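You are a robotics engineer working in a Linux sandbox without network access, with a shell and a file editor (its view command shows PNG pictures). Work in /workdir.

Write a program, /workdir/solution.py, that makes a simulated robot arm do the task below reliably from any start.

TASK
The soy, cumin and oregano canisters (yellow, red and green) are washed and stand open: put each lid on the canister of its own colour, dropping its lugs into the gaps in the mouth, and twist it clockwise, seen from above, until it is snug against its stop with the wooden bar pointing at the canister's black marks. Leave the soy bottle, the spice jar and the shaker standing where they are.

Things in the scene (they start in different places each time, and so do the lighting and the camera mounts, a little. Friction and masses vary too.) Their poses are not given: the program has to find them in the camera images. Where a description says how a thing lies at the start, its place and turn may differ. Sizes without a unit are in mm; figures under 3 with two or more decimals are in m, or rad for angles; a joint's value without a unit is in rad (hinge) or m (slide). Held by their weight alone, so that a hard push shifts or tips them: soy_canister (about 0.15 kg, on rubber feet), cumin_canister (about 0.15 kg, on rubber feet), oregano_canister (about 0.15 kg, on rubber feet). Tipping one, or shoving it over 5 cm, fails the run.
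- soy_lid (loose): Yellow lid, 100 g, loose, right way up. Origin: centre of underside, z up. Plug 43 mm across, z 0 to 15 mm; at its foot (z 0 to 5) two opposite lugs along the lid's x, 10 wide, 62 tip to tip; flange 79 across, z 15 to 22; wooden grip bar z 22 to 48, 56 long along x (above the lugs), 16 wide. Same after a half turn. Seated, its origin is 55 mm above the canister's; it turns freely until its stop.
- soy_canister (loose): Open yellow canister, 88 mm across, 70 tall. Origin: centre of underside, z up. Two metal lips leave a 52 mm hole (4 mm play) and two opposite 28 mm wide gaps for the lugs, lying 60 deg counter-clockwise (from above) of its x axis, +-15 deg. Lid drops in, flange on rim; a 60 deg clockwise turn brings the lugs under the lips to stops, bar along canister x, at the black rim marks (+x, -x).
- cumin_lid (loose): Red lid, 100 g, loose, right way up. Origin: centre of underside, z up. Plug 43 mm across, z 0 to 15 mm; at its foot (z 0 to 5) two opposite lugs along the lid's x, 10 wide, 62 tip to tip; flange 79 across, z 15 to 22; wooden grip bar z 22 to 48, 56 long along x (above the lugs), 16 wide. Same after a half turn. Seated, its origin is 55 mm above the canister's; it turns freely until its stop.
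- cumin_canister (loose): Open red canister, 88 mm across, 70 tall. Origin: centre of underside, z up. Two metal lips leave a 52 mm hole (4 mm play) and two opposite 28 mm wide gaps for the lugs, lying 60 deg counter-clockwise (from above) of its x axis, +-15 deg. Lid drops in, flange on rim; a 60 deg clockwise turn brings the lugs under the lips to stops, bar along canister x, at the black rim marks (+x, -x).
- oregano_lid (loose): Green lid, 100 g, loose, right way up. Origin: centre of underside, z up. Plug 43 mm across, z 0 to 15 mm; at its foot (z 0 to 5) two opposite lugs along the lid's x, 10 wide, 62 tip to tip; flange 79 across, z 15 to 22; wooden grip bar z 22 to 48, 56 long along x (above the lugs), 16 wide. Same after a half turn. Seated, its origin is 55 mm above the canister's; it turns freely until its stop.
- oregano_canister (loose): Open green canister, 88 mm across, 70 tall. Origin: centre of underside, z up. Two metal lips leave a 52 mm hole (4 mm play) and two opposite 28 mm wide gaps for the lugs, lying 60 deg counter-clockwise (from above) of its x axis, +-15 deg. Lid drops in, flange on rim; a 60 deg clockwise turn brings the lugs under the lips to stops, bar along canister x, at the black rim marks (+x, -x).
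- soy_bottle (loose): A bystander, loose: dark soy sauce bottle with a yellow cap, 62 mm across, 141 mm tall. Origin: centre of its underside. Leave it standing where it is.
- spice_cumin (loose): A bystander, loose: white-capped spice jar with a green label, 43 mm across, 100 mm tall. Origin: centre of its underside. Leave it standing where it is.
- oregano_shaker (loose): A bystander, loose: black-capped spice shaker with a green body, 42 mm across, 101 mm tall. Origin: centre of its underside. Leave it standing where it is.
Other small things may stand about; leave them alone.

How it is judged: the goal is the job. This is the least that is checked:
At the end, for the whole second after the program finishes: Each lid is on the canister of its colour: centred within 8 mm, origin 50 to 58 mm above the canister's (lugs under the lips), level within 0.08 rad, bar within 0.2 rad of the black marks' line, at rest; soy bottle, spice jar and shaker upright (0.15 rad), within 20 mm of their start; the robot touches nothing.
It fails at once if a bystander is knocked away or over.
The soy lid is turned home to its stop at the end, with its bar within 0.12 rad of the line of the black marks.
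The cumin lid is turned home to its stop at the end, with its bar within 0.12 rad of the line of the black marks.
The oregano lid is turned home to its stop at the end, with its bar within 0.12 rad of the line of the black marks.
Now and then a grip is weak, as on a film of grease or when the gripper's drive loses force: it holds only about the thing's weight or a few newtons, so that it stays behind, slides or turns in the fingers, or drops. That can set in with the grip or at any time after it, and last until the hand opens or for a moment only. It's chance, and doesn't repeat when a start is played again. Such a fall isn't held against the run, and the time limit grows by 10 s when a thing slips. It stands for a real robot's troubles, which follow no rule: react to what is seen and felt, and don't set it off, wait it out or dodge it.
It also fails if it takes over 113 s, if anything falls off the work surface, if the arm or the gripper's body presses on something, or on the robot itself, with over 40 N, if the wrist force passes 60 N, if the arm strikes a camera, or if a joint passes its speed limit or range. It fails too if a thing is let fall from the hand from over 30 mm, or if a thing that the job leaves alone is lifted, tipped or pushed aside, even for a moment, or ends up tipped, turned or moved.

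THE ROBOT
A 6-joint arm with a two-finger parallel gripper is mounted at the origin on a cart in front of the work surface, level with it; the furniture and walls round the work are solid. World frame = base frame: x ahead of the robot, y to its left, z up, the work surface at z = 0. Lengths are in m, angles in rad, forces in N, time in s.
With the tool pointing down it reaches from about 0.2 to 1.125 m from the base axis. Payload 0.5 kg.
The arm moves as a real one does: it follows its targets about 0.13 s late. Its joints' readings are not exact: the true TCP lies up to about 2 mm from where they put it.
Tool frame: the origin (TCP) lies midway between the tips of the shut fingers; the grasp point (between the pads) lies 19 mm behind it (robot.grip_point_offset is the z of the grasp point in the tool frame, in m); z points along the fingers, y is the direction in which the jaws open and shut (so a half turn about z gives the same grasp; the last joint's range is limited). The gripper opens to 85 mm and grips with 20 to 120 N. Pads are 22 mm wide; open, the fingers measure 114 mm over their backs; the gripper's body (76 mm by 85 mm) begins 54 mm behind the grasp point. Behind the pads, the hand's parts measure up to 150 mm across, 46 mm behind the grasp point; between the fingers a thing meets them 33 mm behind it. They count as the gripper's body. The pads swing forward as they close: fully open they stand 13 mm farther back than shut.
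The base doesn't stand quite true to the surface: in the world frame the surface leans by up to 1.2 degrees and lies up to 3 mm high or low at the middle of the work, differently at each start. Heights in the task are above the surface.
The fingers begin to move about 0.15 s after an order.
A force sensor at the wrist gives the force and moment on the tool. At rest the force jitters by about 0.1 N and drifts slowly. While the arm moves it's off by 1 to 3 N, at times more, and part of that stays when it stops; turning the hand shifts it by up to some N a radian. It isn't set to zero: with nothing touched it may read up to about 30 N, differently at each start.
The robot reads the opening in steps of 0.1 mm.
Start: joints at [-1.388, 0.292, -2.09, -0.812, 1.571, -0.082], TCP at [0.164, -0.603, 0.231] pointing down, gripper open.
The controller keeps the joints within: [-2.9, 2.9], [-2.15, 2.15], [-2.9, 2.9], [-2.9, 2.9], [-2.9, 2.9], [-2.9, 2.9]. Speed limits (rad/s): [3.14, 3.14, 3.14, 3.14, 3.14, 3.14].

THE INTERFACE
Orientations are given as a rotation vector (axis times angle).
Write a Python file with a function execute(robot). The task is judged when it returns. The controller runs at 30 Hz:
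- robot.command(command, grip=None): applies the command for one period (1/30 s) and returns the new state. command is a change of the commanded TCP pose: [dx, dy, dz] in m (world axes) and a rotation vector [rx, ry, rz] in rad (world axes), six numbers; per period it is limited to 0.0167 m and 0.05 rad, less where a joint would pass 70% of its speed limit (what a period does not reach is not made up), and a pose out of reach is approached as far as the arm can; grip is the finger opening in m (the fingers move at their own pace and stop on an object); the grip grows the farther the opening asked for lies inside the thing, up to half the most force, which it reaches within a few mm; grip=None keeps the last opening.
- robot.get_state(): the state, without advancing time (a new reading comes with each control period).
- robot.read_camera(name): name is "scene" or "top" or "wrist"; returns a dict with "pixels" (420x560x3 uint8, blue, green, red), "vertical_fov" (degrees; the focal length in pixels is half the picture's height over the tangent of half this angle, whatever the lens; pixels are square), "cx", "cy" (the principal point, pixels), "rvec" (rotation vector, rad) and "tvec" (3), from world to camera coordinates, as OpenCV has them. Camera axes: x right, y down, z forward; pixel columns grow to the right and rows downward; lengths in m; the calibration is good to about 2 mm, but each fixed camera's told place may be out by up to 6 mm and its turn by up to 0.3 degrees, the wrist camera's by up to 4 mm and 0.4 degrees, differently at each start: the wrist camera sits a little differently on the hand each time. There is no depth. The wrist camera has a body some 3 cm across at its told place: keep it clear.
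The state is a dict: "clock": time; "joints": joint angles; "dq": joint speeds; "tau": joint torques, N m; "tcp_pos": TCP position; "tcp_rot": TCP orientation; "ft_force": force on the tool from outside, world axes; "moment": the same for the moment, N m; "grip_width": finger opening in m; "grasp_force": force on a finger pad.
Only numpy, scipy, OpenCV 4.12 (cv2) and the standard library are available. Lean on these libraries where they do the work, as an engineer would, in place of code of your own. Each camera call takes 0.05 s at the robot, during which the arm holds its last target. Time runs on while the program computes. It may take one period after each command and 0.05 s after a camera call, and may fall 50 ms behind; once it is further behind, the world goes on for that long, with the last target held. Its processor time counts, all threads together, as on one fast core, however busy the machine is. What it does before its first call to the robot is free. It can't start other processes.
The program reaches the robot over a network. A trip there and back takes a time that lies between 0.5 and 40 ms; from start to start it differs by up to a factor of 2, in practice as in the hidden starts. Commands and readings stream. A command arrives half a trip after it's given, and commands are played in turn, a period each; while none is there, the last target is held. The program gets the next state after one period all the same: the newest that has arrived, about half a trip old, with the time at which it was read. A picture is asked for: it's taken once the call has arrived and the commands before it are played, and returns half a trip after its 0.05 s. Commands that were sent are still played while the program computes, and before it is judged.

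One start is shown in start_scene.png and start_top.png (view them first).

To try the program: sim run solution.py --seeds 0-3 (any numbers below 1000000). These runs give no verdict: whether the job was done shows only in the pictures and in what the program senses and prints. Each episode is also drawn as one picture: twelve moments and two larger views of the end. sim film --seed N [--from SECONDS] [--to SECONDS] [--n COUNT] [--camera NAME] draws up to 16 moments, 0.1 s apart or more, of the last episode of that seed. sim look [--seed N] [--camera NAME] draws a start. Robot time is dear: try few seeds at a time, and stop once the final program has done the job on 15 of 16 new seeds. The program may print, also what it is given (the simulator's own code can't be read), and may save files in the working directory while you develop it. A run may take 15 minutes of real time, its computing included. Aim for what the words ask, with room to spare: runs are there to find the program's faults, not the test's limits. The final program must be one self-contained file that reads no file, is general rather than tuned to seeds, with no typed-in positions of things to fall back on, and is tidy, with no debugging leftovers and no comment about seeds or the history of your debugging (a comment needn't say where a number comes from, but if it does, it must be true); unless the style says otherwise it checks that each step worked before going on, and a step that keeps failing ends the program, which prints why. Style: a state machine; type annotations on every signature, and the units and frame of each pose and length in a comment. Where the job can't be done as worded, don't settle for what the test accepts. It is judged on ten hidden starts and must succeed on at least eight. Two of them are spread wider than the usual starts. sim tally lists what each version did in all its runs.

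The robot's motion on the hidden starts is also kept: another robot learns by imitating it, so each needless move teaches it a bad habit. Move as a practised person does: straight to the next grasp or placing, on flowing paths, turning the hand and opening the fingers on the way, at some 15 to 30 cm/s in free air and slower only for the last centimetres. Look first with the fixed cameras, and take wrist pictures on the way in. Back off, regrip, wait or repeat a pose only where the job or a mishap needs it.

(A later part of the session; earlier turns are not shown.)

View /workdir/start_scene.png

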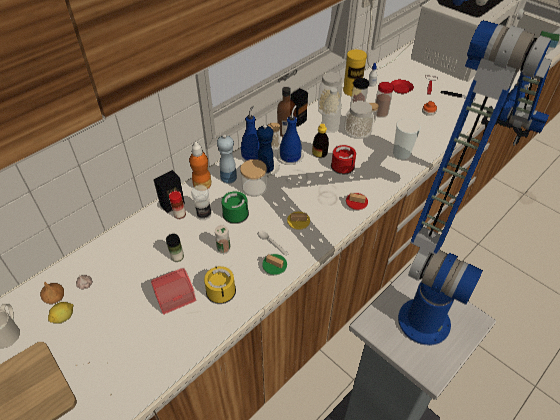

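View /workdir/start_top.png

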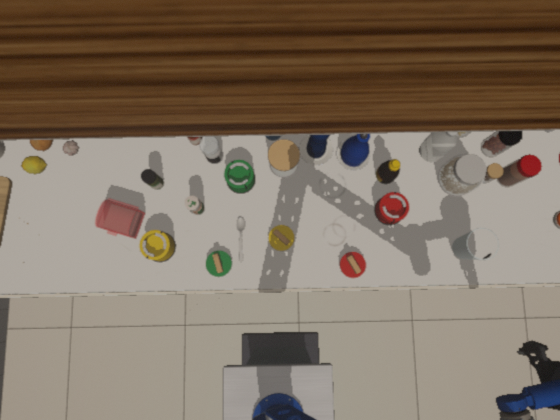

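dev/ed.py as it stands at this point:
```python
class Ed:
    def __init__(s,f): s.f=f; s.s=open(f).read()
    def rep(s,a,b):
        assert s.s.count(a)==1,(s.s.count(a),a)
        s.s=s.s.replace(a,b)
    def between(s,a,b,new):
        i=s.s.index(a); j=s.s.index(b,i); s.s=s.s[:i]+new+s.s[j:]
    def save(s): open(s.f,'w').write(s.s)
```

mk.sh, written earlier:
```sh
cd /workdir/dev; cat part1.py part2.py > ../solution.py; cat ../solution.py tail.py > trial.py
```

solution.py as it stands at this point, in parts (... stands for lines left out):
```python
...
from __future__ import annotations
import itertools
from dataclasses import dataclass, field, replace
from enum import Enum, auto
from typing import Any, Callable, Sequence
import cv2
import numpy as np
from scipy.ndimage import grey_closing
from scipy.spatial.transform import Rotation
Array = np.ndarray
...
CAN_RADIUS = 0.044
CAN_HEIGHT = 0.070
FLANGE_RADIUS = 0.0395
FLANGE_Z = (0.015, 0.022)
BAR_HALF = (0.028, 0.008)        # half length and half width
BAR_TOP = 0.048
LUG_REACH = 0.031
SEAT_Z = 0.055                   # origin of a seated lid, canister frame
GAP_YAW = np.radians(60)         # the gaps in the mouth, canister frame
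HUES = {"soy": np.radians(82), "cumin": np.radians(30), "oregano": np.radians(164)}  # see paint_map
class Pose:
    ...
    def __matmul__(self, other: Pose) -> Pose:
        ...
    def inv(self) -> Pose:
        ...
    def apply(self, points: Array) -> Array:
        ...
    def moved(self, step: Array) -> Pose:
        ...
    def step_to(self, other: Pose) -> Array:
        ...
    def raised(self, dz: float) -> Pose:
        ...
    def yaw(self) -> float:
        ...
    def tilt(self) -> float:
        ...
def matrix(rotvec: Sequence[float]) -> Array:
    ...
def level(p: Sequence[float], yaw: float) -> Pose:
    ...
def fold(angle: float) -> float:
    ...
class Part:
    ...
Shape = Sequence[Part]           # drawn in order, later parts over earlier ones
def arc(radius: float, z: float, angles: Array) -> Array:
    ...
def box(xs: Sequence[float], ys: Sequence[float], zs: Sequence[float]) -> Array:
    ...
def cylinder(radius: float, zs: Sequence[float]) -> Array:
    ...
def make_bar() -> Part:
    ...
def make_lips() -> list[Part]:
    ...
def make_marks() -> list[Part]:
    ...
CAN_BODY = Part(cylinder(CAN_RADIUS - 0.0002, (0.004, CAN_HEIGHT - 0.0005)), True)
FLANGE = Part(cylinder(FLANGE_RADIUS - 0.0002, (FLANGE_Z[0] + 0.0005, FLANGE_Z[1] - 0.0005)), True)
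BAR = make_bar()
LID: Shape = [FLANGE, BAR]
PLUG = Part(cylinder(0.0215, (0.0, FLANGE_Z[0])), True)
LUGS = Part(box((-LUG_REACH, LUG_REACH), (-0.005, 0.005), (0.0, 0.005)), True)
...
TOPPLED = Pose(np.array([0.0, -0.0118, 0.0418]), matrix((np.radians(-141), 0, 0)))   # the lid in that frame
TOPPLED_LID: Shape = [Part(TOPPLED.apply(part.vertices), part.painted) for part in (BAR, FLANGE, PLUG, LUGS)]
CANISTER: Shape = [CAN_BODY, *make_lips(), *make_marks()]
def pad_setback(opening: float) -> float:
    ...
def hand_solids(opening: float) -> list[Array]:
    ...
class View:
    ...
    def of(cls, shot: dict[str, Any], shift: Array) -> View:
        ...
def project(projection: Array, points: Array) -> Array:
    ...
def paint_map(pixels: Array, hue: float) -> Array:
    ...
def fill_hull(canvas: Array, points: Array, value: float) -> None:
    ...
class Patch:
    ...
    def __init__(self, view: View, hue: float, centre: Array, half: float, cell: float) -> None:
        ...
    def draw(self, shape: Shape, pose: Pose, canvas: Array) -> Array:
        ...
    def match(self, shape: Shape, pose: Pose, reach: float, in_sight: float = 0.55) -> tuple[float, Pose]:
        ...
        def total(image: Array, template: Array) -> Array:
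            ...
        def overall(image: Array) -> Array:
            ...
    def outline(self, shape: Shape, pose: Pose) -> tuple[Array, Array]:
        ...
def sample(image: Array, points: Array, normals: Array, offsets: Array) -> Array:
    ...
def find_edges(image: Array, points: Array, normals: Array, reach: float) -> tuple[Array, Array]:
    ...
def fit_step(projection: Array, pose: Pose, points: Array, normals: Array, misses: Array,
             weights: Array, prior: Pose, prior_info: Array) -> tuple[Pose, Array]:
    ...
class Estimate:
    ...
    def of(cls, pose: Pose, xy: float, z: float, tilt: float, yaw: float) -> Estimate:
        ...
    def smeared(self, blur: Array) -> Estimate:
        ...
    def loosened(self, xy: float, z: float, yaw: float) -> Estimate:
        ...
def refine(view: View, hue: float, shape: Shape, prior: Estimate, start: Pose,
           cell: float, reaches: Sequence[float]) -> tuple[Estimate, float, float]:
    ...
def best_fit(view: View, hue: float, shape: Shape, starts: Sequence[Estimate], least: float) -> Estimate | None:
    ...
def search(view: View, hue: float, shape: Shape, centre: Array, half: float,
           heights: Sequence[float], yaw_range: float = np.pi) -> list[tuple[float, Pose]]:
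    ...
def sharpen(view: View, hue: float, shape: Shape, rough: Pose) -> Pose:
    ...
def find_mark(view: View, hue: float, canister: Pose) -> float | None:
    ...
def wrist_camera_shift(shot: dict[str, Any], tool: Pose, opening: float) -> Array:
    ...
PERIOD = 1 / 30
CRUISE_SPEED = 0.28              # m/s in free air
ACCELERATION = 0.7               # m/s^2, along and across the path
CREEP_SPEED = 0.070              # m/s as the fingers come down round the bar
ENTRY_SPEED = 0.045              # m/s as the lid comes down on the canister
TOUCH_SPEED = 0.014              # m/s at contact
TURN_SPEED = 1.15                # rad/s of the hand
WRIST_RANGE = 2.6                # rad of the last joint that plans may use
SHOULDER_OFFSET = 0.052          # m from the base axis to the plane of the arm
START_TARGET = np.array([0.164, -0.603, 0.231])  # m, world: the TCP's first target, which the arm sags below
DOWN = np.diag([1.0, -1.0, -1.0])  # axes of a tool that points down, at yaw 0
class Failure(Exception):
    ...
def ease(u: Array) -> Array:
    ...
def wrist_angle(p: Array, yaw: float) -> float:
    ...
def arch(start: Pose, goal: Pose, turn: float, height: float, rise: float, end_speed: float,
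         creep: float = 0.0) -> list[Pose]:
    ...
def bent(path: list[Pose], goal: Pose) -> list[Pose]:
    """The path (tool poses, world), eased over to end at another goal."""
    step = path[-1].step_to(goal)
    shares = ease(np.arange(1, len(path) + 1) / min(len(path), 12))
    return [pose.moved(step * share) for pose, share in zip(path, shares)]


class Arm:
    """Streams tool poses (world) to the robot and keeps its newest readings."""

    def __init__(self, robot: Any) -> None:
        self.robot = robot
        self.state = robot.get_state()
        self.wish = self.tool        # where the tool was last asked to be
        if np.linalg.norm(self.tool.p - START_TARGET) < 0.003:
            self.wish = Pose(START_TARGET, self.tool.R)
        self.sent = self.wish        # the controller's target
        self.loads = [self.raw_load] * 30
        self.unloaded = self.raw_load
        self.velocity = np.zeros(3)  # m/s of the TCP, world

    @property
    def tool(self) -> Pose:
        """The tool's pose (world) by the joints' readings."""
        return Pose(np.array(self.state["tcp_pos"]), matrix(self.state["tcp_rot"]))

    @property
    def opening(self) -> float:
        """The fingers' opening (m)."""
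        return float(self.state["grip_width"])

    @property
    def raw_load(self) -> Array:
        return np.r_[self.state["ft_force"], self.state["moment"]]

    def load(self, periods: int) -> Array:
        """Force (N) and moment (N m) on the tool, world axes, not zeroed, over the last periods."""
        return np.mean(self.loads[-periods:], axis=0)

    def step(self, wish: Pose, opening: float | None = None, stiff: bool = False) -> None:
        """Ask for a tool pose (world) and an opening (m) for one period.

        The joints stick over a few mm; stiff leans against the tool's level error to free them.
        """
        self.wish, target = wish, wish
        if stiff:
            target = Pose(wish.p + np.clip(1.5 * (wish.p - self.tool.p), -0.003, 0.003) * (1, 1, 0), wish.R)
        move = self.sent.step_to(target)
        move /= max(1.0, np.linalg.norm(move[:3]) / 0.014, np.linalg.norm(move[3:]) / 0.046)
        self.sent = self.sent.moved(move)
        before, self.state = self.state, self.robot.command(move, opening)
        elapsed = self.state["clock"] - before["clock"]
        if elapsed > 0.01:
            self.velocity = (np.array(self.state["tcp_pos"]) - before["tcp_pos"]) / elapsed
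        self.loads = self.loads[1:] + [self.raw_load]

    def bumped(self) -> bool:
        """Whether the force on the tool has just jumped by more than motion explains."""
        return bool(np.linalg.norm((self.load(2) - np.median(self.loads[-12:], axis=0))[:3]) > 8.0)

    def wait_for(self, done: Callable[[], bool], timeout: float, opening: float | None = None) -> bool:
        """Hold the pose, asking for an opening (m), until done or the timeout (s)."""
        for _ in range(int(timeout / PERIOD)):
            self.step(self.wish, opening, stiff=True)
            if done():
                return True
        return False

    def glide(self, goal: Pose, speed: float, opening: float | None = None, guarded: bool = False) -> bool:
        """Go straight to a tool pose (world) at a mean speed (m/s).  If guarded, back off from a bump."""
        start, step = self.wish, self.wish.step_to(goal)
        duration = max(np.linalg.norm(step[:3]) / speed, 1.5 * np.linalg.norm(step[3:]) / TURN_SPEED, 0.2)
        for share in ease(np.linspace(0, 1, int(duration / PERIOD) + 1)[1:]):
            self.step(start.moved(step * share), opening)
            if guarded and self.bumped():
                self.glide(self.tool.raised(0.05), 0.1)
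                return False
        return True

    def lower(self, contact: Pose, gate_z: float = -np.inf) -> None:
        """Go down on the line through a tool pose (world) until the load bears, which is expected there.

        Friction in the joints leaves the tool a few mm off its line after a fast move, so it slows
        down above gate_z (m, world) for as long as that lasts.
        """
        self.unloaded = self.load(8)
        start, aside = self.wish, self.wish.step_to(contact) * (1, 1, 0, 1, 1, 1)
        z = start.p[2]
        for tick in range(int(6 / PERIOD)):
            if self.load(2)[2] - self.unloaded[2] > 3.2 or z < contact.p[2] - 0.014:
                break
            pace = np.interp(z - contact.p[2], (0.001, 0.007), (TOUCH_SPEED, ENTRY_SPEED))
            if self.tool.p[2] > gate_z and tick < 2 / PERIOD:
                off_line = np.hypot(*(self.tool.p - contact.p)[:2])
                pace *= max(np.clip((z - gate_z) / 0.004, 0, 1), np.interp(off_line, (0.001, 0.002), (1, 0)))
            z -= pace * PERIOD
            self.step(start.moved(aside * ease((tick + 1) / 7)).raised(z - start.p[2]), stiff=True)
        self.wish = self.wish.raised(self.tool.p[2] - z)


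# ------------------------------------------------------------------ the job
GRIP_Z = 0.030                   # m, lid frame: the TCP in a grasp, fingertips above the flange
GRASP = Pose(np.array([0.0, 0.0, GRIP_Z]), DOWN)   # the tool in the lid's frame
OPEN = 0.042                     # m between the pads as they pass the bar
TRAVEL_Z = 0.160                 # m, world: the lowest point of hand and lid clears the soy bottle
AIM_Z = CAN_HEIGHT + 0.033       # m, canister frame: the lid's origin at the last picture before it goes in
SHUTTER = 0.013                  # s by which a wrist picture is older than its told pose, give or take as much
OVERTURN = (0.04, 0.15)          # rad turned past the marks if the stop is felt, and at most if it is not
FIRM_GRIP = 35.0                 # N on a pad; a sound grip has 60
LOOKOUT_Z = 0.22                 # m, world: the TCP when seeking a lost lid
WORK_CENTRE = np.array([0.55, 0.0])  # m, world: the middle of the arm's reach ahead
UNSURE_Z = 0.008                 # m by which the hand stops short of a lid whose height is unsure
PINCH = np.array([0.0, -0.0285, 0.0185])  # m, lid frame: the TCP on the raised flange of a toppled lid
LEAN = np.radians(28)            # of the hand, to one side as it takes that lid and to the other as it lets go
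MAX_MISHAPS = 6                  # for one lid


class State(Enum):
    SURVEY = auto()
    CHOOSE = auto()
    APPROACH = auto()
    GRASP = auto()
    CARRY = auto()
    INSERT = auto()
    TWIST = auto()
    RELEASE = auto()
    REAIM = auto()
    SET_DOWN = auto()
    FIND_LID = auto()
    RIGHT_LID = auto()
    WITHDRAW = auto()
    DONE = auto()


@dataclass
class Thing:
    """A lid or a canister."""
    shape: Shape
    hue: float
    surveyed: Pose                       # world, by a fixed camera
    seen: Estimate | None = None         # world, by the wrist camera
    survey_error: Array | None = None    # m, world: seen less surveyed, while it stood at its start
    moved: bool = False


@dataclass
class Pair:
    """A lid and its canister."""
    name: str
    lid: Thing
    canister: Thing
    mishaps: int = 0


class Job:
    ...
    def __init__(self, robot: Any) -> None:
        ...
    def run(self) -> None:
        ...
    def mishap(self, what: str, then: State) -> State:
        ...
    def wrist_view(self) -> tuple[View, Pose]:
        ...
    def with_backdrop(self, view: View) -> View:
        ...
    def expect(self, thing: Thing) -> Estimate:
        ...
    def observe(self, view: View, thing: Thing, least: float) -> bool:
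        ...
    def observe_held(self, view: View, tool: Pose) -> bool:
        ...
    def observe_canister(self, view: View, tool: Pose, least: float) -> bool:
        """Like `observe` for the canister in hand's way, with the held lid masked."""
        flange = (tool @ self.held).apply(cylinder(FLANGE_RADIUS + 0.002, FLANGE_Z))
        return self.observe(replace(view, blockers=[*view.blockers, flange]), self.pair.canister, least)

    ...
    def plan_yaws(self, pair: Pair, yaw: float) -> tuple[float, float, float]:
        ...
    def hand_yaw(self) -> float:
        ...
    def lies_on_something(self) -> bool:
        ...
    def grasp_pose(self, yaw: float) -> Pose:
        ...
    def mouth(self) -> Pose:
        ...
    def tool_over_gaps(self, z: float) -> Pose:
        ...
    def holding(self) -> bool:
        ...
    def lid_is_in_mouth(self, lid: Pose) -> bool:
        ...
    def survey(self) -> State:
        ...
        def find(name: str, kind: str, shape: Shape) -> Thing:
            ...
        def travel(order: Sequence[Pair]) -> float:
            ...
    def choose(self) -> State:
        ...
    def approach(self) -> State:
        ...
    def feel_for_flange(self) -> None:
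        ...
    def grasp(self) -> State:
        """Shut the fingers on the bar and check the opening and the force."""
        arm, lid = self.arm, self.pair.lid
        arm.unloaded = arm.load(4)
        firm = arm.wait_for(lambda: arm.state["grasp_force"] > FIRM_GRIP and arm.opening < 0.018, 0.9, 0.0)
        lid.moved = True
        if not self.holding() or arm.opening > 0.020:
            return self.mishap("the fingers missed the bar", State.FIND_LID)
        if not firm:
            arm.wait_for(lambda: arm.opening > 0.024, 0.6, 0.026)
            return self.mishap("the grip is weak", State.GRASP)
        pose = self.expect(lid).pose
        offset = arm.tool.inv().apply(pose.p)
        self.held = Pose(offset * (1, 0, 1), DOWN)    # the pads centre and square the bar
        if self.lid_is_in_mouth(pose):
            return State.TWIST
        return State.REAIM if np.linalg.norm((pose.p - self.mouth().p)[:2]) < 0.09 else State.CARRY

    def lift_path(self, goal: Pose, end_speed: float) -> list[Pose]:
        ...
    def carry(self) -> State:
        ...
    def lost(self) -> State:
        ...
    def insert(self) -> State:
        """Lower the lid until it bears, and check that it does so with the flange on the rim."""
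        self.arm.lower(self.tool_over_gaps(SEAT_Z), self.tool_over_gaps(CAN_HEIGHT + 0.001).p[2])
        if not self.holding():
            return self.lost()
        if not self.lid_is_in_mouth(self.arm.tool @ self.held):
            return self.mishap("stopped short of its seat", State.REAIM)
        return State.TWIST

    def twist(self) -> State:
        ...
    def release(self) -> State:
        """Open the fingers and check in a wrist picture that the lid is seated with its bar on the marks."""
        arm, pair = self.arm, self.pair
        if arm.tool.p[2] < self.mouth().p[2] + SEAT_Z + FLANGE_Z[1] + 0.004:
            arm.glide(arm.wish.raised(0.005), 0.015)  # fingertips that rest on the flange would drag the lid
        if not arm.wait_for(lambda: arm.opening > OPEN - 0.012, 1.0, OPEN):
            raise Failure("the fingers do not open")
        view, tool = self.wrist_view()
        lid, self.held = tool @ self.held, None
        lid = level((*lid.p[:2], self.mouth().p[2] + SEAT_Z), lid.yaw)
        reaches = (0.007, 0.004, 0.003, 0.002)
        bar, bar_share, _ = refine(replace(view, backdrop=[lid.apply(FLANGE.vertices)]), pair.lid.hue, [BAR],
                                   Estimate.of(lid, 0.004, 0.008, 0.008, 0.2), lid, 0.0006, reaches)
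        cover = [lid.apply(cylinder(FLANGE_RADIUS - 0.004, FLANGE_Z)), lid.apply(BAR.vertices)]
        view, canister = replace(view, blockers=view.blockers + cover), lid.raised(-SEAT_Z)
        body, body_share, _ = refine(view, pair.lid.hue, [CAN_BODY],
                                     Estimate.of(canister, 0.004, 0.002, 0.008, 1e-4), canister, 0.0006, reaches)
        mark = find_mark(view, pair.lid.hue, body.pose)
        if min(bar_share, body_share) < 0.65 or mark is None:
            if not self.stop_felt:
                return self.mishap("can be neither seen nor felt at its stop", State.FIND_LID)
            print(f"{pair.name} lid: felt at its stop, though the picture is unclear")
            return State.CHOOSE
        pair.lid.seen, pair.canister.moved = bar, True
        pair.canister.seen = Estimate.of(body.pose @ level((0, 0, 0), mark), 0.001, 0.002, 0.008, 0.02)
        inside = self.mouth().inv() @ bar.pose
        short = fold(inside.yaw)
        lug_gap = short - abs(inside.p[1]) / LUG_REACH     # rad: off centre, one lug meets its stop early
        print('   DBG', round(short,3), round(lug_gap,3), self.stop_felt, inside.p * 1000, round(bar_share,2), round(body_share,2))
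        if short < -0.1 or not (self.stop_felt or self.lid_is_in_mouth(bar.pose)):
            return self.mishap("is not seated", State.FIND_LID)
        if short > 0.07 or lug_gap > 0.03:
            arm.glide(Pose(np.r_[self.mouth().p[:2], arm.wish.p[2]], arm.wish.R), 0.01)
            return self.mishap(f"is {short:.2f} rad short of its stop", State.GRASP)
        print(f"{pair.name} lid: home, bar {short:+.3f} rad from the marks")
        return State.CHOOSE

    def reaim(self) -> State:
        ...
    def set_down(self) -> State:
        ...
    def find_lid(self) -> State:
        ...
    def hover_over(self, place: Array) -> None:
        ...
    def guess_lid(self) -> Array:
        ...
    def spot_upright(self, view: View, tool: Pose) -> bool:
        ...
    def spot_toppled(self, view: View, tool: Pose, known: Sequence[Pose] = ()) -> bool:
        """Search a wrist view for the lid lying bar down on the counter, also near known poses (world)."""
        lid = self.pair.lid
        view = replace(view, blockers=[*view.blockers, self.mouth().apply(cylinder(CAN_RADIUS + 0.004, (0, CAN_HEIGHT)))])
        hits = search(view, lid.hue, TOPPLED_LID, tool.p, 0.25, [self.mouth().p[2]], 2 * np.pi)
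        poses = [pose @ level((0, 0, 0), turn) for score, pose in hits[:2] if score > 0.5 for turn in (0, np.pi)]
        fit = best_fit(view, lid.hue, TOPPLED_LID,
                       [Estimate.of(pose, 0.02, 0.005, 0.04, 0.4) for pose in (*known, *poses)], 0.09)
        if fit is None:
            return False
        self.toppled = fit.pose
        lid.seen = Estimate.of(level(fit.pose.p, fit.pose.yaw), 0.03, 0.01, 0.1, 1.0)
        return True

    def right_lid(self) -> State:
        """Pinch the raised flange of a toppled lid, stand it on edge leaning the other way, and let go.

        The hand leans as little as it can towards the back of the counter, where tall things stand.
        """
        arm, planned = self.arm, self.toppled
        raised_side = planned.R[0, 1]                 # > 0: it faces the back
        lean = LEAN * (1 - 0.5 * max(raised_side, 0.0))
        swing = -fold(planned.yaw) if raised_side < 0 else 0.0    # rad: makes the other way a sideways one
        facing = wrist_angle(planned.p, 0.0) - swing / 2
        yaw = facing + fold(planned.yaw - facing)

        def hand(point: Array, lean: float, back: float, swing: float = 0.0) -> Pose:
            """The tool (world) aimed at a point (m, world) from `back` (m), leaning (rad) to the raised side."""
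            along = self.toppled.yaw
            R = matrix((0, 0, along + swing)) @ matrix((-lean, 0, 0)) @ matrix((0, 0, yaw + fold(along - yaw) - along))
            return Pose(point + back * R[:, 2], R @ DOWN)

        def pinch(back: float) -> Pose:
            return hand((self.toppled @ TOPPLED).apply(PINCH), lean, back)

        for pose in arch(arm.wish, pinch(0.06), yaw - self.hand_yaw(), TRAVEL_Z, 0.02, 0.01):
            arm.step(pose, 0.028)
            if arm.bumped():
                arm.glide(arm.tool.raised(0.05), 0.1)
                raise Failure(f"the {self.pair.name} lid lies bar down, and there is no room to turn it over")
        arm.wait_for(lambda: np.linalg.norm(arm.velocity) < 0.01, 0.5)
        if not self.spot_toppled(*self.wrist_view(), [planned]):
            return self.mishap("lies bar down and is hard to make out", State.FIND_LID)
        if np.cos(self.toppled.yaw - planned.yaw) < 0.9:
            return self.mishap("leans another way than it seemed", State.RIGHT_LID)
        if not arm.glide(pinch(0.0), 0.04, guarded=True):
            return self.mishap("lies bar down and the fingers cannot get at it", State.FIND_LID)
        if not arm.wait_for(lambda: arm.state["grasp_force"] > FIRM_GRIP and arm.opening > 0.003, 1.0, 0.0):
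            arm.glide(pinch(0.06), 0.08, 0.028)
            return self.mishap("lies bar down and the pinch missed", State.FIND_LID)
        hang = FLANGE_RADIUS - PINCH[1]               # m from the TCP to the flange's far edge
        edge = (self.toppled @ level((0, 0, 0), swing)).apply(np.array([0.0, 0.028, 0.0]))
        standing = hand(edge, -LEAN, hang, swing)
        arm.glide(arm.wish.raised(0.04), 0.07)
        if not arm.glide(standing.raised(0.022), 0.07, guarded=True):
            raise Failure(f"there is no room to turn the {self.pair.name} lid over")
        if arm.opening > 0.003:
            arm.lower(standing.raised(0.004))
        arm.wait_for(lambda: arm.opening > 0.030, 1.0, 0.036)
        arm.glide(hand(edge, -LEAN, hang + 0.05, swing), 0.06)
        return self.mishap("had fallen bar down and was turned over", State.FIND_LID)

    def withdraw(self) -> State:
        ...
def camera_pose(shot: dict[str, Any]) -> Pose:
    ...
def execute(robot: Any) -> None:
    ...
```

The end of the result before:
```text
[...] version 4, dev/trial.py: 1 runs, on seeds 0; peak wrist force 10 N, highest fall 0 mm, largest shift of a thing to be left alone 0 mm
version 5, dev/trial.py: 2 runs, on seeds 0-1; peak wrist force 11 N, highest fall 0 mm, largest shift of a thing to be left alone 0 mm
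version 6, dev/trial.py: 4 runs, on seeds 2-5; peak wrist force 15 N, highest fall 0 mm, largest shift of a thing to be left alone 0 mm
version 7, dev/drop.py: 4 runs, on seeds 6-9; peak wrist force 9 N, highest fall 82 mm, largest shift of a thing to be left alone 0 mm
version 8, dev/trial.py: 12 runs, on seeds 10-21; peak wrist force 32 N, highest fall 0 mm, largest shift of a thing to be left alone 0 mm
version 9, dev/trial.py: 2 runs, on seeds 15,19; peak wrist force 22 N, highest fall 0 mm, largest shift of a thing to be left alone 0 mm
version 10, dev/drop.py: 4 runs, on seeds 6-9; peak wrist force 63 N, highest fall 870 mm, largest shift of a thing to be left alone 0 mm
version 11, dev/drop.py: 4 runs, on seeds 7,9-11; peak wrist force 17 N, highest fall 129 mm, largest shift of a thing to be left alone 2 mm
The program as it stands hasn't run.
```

```bash
cd /workdir/dev; cat > e9.py <<'EOF'
from ed import Ed
e=Ed('part2.py')
e.rep("""PINCH = np.array([0.0, -0.0285, 0.0185])  # m, lid frame: the TCP on the raised flange of a toppled lid
LEAN = np.radians(28)            # of the hand, to one side as it takes that lid and to the other as it lets go
""","""PINCH_OPEN = 0.022               # m between the pads as they pass the raised flange of a toppled lid
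LEAN = np.radians(28)            # of the hand, to one side as it takes that lid and to the other as it lets go
""")
e.rep("""    mishaps: int = 0
""","""    mishaps: int = 0
    blocked: bool = False                # it has missed the gaps once in the present grasp
""")
e.rep("""        lid.moved = True
        if not self.holding() or""","""        lid.moved, self.pair.blocked = True, False
        if not self.holding() or""")
e.rep("""            return self.mishap("stopped short of its seat", State.REAIM)
""","""            remedy = State.SET_DOWN if self.pair.blocked else State.REAIM   # twice: it may hang askew
            self.pair.blocked = True
            return self.mishap("stopped short of its seat", remedy)
""")
e.rep("""        yaw = facing + fold(planned.yaw - facing)
""","""        yaw = facing + fold(planned.yaw - facing)
        radius = 0.0225 + 0.017 * np.sin(np.radians(50) - lean)   # m: a steep finger must keep clear of the plug
        spot = np.array([0.0, -radius, np.mean(FLANGE_Z)])        # m, lid frame: where the TCP pinches
""")
e.rep("""            return hand((self.toppled @ TOPPLED).apply(PINCH), lean, back)
""","""            \"\"\"The tool (world) aimed at the flange from `back` (m).\"\"\"
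            return hand((self.toppled @ TOPPLED).apply(spot) + 0.002 * self.toppled.R[:, 1], lean, back)
""")
e.rep("arm.step(pose, 0.028)","arm.step(pose, PINCH_OPEN)")
e.rep("arm.glide(pinch(0.06), 0.08, 0.028)","arm.glide(pinch(0.06), 0.08, PINCH_OPEN)")
e.rep("hang = FLANGE_RADIUS - PINCH[1]               #","hang = FLANGE_RADIUS + radius                 #")
e.rep("""        print('   DBG', round(short,3), round(lug_gap,3), self.stop_felt, inside.p * 1000, round(bar_share,2), round(body_share,2))
""","")
e.rep('''"""Like `observe` for the canister in hand's way, with the held lid masked."""''','''"""Like `observe` for the canister, with the lid masked that is held at a tool pose (world)."""''')
e.rep("""        view = replace(view, blockers=[*view.blockers, self.mouth().apply(cylinder(CAN_RADIUS + 0.004, (0, CAN_HEIGHT)))])
""","""        canister = self.mouth().apply(cylinder(CAN_RADIUS + 0.004, (0.0, CAN_HEIGHT)))
        view = replace(view, blockers=[*view.blockers, canister])
""")
e.rep("""        self.loads = [self.raw_load] * 30
        self.unloaded = self.raw_load
""","""        self.loads = [self.raw_load] * 30   # N and N m, world axes, newest last
        self.unloaded = self.raw_load       # the same, when nothing was last known to touch
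""".replace("when nothing was last known to touch","as read before the present contact"))
e.save()
EOF
python3 e9.py; sh mk.sh; cd ..; awk 'length>120{print FILENAME":"FNR}' solution.py; python3 -m pyflakes solution.py; sim run dev/drop.py --seeds 7,10 | grep -v drawn
```

```text
seed 7: ran (52.74 s, 5.95 s of it while the program computed)
  peaks (forces smoothed over 0.04 s; joint_speed as a share of its limit): {'wrist_N': 17.76, 'joint_speed': 0.48}
  printed:
      INJECT cumin 0.82 left 0.052
    cumin lid: slipped out of the fingers
    cumin lid: had fallen bar down and was turned over
      [21.76] insert -> TWIST  seat err [0.24 0.43 1.7 ]
    cumin lid: home, bar -0.005 rad from the marks
      INJECT soy 0.88 left 0.048
    soy lid: slipped out of the fingers
    soy lid: lies bar down and is hard to make out
    soy lid: lies bar down and is hard to make out
    soy lid: lies bar down and is hard to make out
    soy lid: lies bar down and is hard to make out
    soy lid: lies bar down and is hard to make out
    stopped: the soy lid lies bar down, and there is no room to turn it over
      WEAK at 7.38 in carry 1.88s after grip until 7.61 find_lid lastF 0
      WEAK at 29.98 in carry 2.36s after grip until 30.21 find_lid lastF 0
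    saved /workdir/dev/runs/922241652.pkl
seed 10: ran (51.05 s, 4.53 s of it while the program computed)
  peaks (forces smoothed over 0.04 s; joint_speed as a share of its limit): {'wrist_N': 19.73, 'joint_speed': 0.62}
  printed:
      INJECT cumin 0.79 left 0.06
    cumin lid: slipped out of the fingers
    cumin lid: had fallen bar down and was turned over
      [22.94] insert -> TWIST  seat err [-0.73  0.12  1.31]
    cumin lid: home, bar -0.009 rad from the marks
      INJECT oregano 0.93 left 0.018
    oregano lid: slipped out of the fingers
    oregano lid: is 0.09 rad short of its stop
    oregano lid: home, bar -0.007 rad from the marks
      INJECT soy 0.84 left 0.029
    soy lid: slipped out of the fingers
    stopped: the soy lid is lost, or lies in a way that cannot be grasped
      WEAK at 7.27 in carry 2.06s after grip until 7.57 find_lid lastF 0
      WEAK at 31.32 in carry 2.00s after grip until 31.59 find_lid lastF 0
      WEAK at 42.00 in carry 1.62s after grip until 42.27 find_lid lastF 0
    saved /workdir/dev/runs/922240839.pkl
2 run
```

```bash
cd /workdir; sim film --seed 7 --from 29 --to 52 --n 12; sim film --seed 10 --from 41.5 --to 51 --n 8; cat dev/an.py | head -60
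```

```text
picture: /workdir/pics/part_2_7.png
picture: /workdir/pics/part_3_10.png
from t1 import *
import sys,glob
def load(k=-1):
    f=sorted(glob.glob('runs/*.pkl'))[k] if abs(k)<1000 else f'runs/{k}.pkl'
    return pickle.load(open(f,'rb'))
def showlog(log,t0,t1,every=1):
    for l in [l for l in log if t0<=l['clock']<=t1][::every]:
        T=Pose(l['tcp_pos'],matrix(l['tcp_rot']))
        print(f"{l['clock']:.2f} {l['tag'][:7]:7}",l['tcp_pos']*1000,(l['tcp_pos']-l['wish'])*1000,f"yaw {np.degrees(T.yaw):.1f}/{np.degrees(l['wyaw']):.1f}",l['ft_force'],f"Mz {l['moment'][2]:.3f} w {l['grip_width']*1000:.1f} F {l['grasp_force']:.0f}")
def showfits(pics,fits,skip=6):
    ims=[]
    for f in fits[skip:]:
        c=pics[f['pic']];v=View.of(c,np.zeros(3));v.projection=f['proj'];v.blockers=f['blockers'];v.backdrop=f['backdrop']
        shape={4:TOPPLED_LID,2:LID,9:CANISTER,1:[BAR] if f["backdrop"] else [CAN_BODY]}[f['n']];P=Pose(f['p'],f['R'])
        print(f"{c['state']['clock']:.2f}",f['tag'],f['n'],f['p']*1000,f"yaw {np.degrees(fold(P.yaw)):.1f} sh {f['share']:.2f} len {f['length']:.2f}",'d',f['d']*1000,'sd',f['sd']*1000)
        try: im=overlay(v,f['hue'],shape,P,.0005)
        except Exception: continue
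        cv2.putText(im,f"{c['state']['clock']:.1f} {f['tag']}",(2,14),0,.5,(255,0,255),1);ims.append(im)
    sheet(ims,7)
```

View /workdir/pics/part_2_7.png

View /workdir/pics/part_3_10.png

```bash
cd /workdir/dev; cat > t9.py <<'EOF'
from an import *
ims=[]
for k,t in ((922241652,30),(922240839,42)):
    log,pics,fits=load(k)
    ps=[p for p in pics if p['state']['clock']>t and p['name']=='wrist'][:4]
    for p in ps:
        im=p['pixels'].copy();cv2.putText(im,f"{p['state']['clock']:.1f} {p['tag']}",(2,14),0,.5,(255,0,255),1);ims.append(im)
    while len(ims)%4: ims.append(np.zeros_like(im))
    for f in fits:
        c=pics[f['pic']]
        if c['state']['clock']>t and c['state']['clock']<t+12 and f['share']>.5: print(f"{c['state']['clock']:.1f}",f['tag'],f['n'],(f['p']*1000).round(),round(f['share'],2),round(f['length'],2),round(Pose(f['p'],f['R']).tilt,2))
cv2.imwrite('o.png',np.vstack([np.hstack(ims[i:i+4]) for i in (0,4)]))
EOF
python3 t9.py
```

View /workdir/dev/o.png

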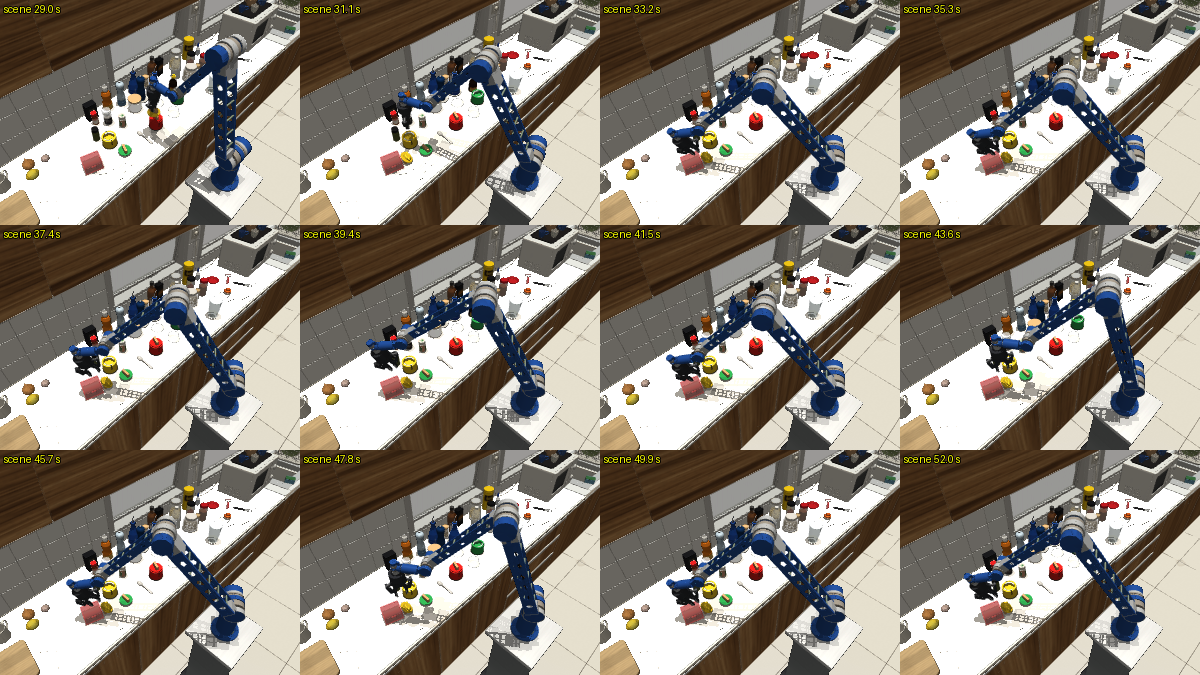

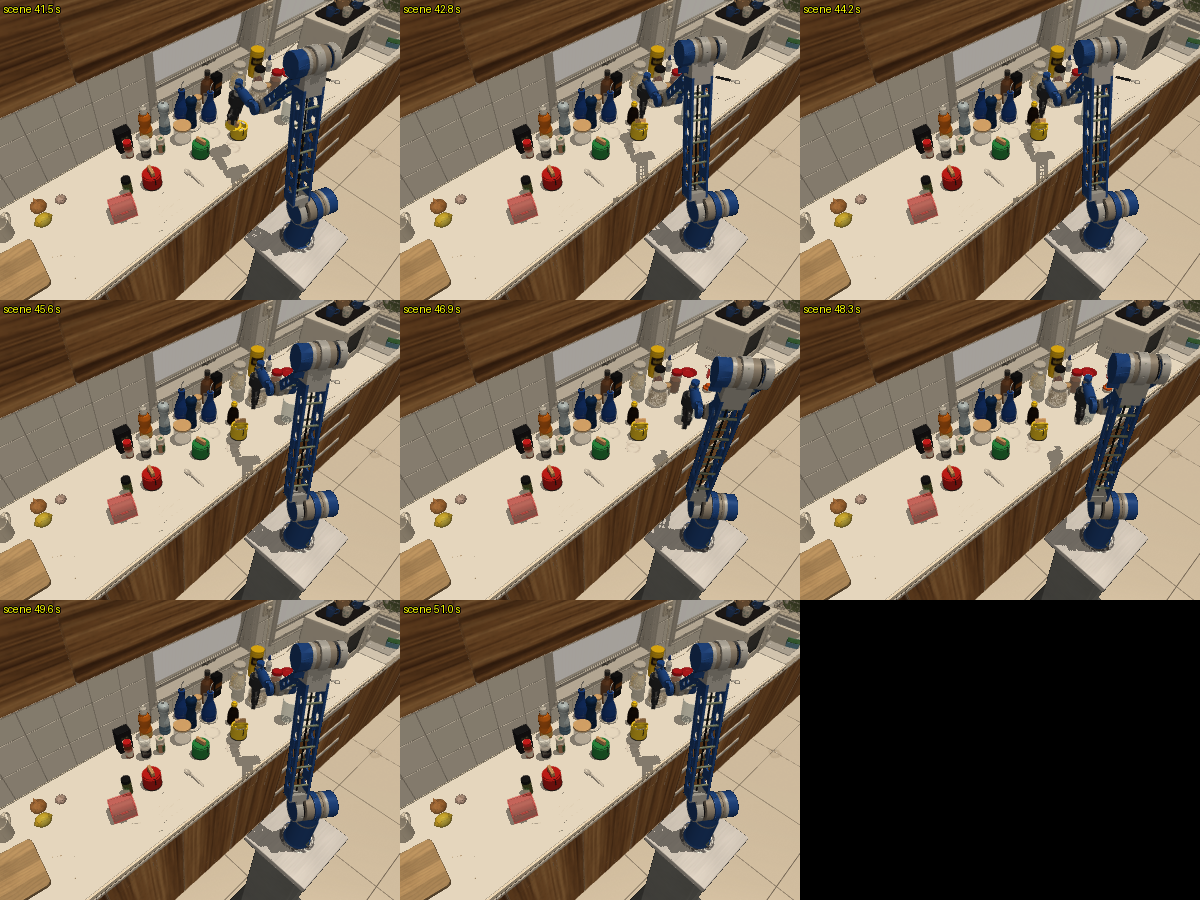

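```text
30.9 find_lid 2 [631. 265.   4.] 0.51 0.08 0.0
30.9 find_lid 2 [626. 266. -16.] 0.51 0.07 0.16
30.9 find_lid 4 [558. 378.   4.] 0.9 0.21 0.03
33.2 right_lid 4 [557. 379.   4.] 0.79 0.15 0.05
33.2 right_lid 4 [558. 379.   4.] 0.77 0.14 0.05
33.8 find_lid 2 [630. 271.   3.] 0.57 0.07 0.0
33.8 find_lid 2 [638. 279.  14.] 0.6 0.07 0.22
33.8 find_lid 2 [636. 284.  19.] 0.53 0.06 0.0
33.8 find_lid 2 [644. 293.  30.] 0.59 0.06 0.26
33.8 find_lid 4 [557. 378.   3.] 0.87 0.2 0.05
35.5 right_lid 4 [558. 379.   4.] 0.78 0.15 0.05
35.5 right_lid 4 [558. 378.   3.] 0.76 0.14 0.04
36.2 find_lid 2 [628. 264.  -2.] 0.53 0.07 0.0
36.2 find_lid 2 [642. 276.  15.] 0.54 0.06 0.31
36.2 find_lid 4 [557. 378.   3.] 0.76 0.17 0.04
38.3 find_lid 2 [563. 389.  15.] 0.58 0.16 0.71
38.3 find_lid 4 [558. 379.   2.] 1.0 0.23 0.03
40.4 right_lid 4 [557. 377.   2.] 0.73 0.13 0.04
40.4 right_lid 4 [557. 377.   2.] 0.71 0.13 0.03
41.0 find_lid 2 [626. 261.  -5.] 0.56 0.07 0.0
41.0 find_lid 2 [641. 276.  16.] 0.51 0.06 0.28
41.0 find_lid 4 [557. 378.   3.] 0.75 0.17 0.04
42.9 find_lid 2 [ 582. -256.   97.] 0.53 0.15 0.32
42.9 find_lid 2 [ 701. -416.    4.] 0.67 0.05 0.74
45.3 find_lid 2 [ 578. -267.   83.] 0.57 0.19 0.01
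45.3 find_lid 2 [ 578. -265.   88.] 0.53 0.18 0.14
45.3 find_lid 2 [ 579. -271.   70.] 0.53 0.14 0.0
45.3 find_lid 2 [ 578. -268.   75.] 0.53 0.15 0.15
45.3 find_lid 2 [ 578. -270.   67.] 0.52 0.15 0.17
45.3 find_lid 4 [ 725. -365.   -1.] 0.52 0.08 0.01
49.4 find_lid 2 [ 578. -268.   81.] 0.58 0.18 0.01
49.4 find_lid 2 [ 578. -269.   78.] 0.62 0.19 0.07
49.4 find_lid 2 [ 578. -269.   77.] 0.55 0.17 0.01
49.4 find_lid 2 [ 578. -267.   77.] 0.54 0.17 0.16
49.4 find_lid 2 [ 578. -270.   69.] 0.54 0.17 0.14
49.4 find_lid 4 [ 728. -364.   -1.] 0.62 0.08 0.0
```

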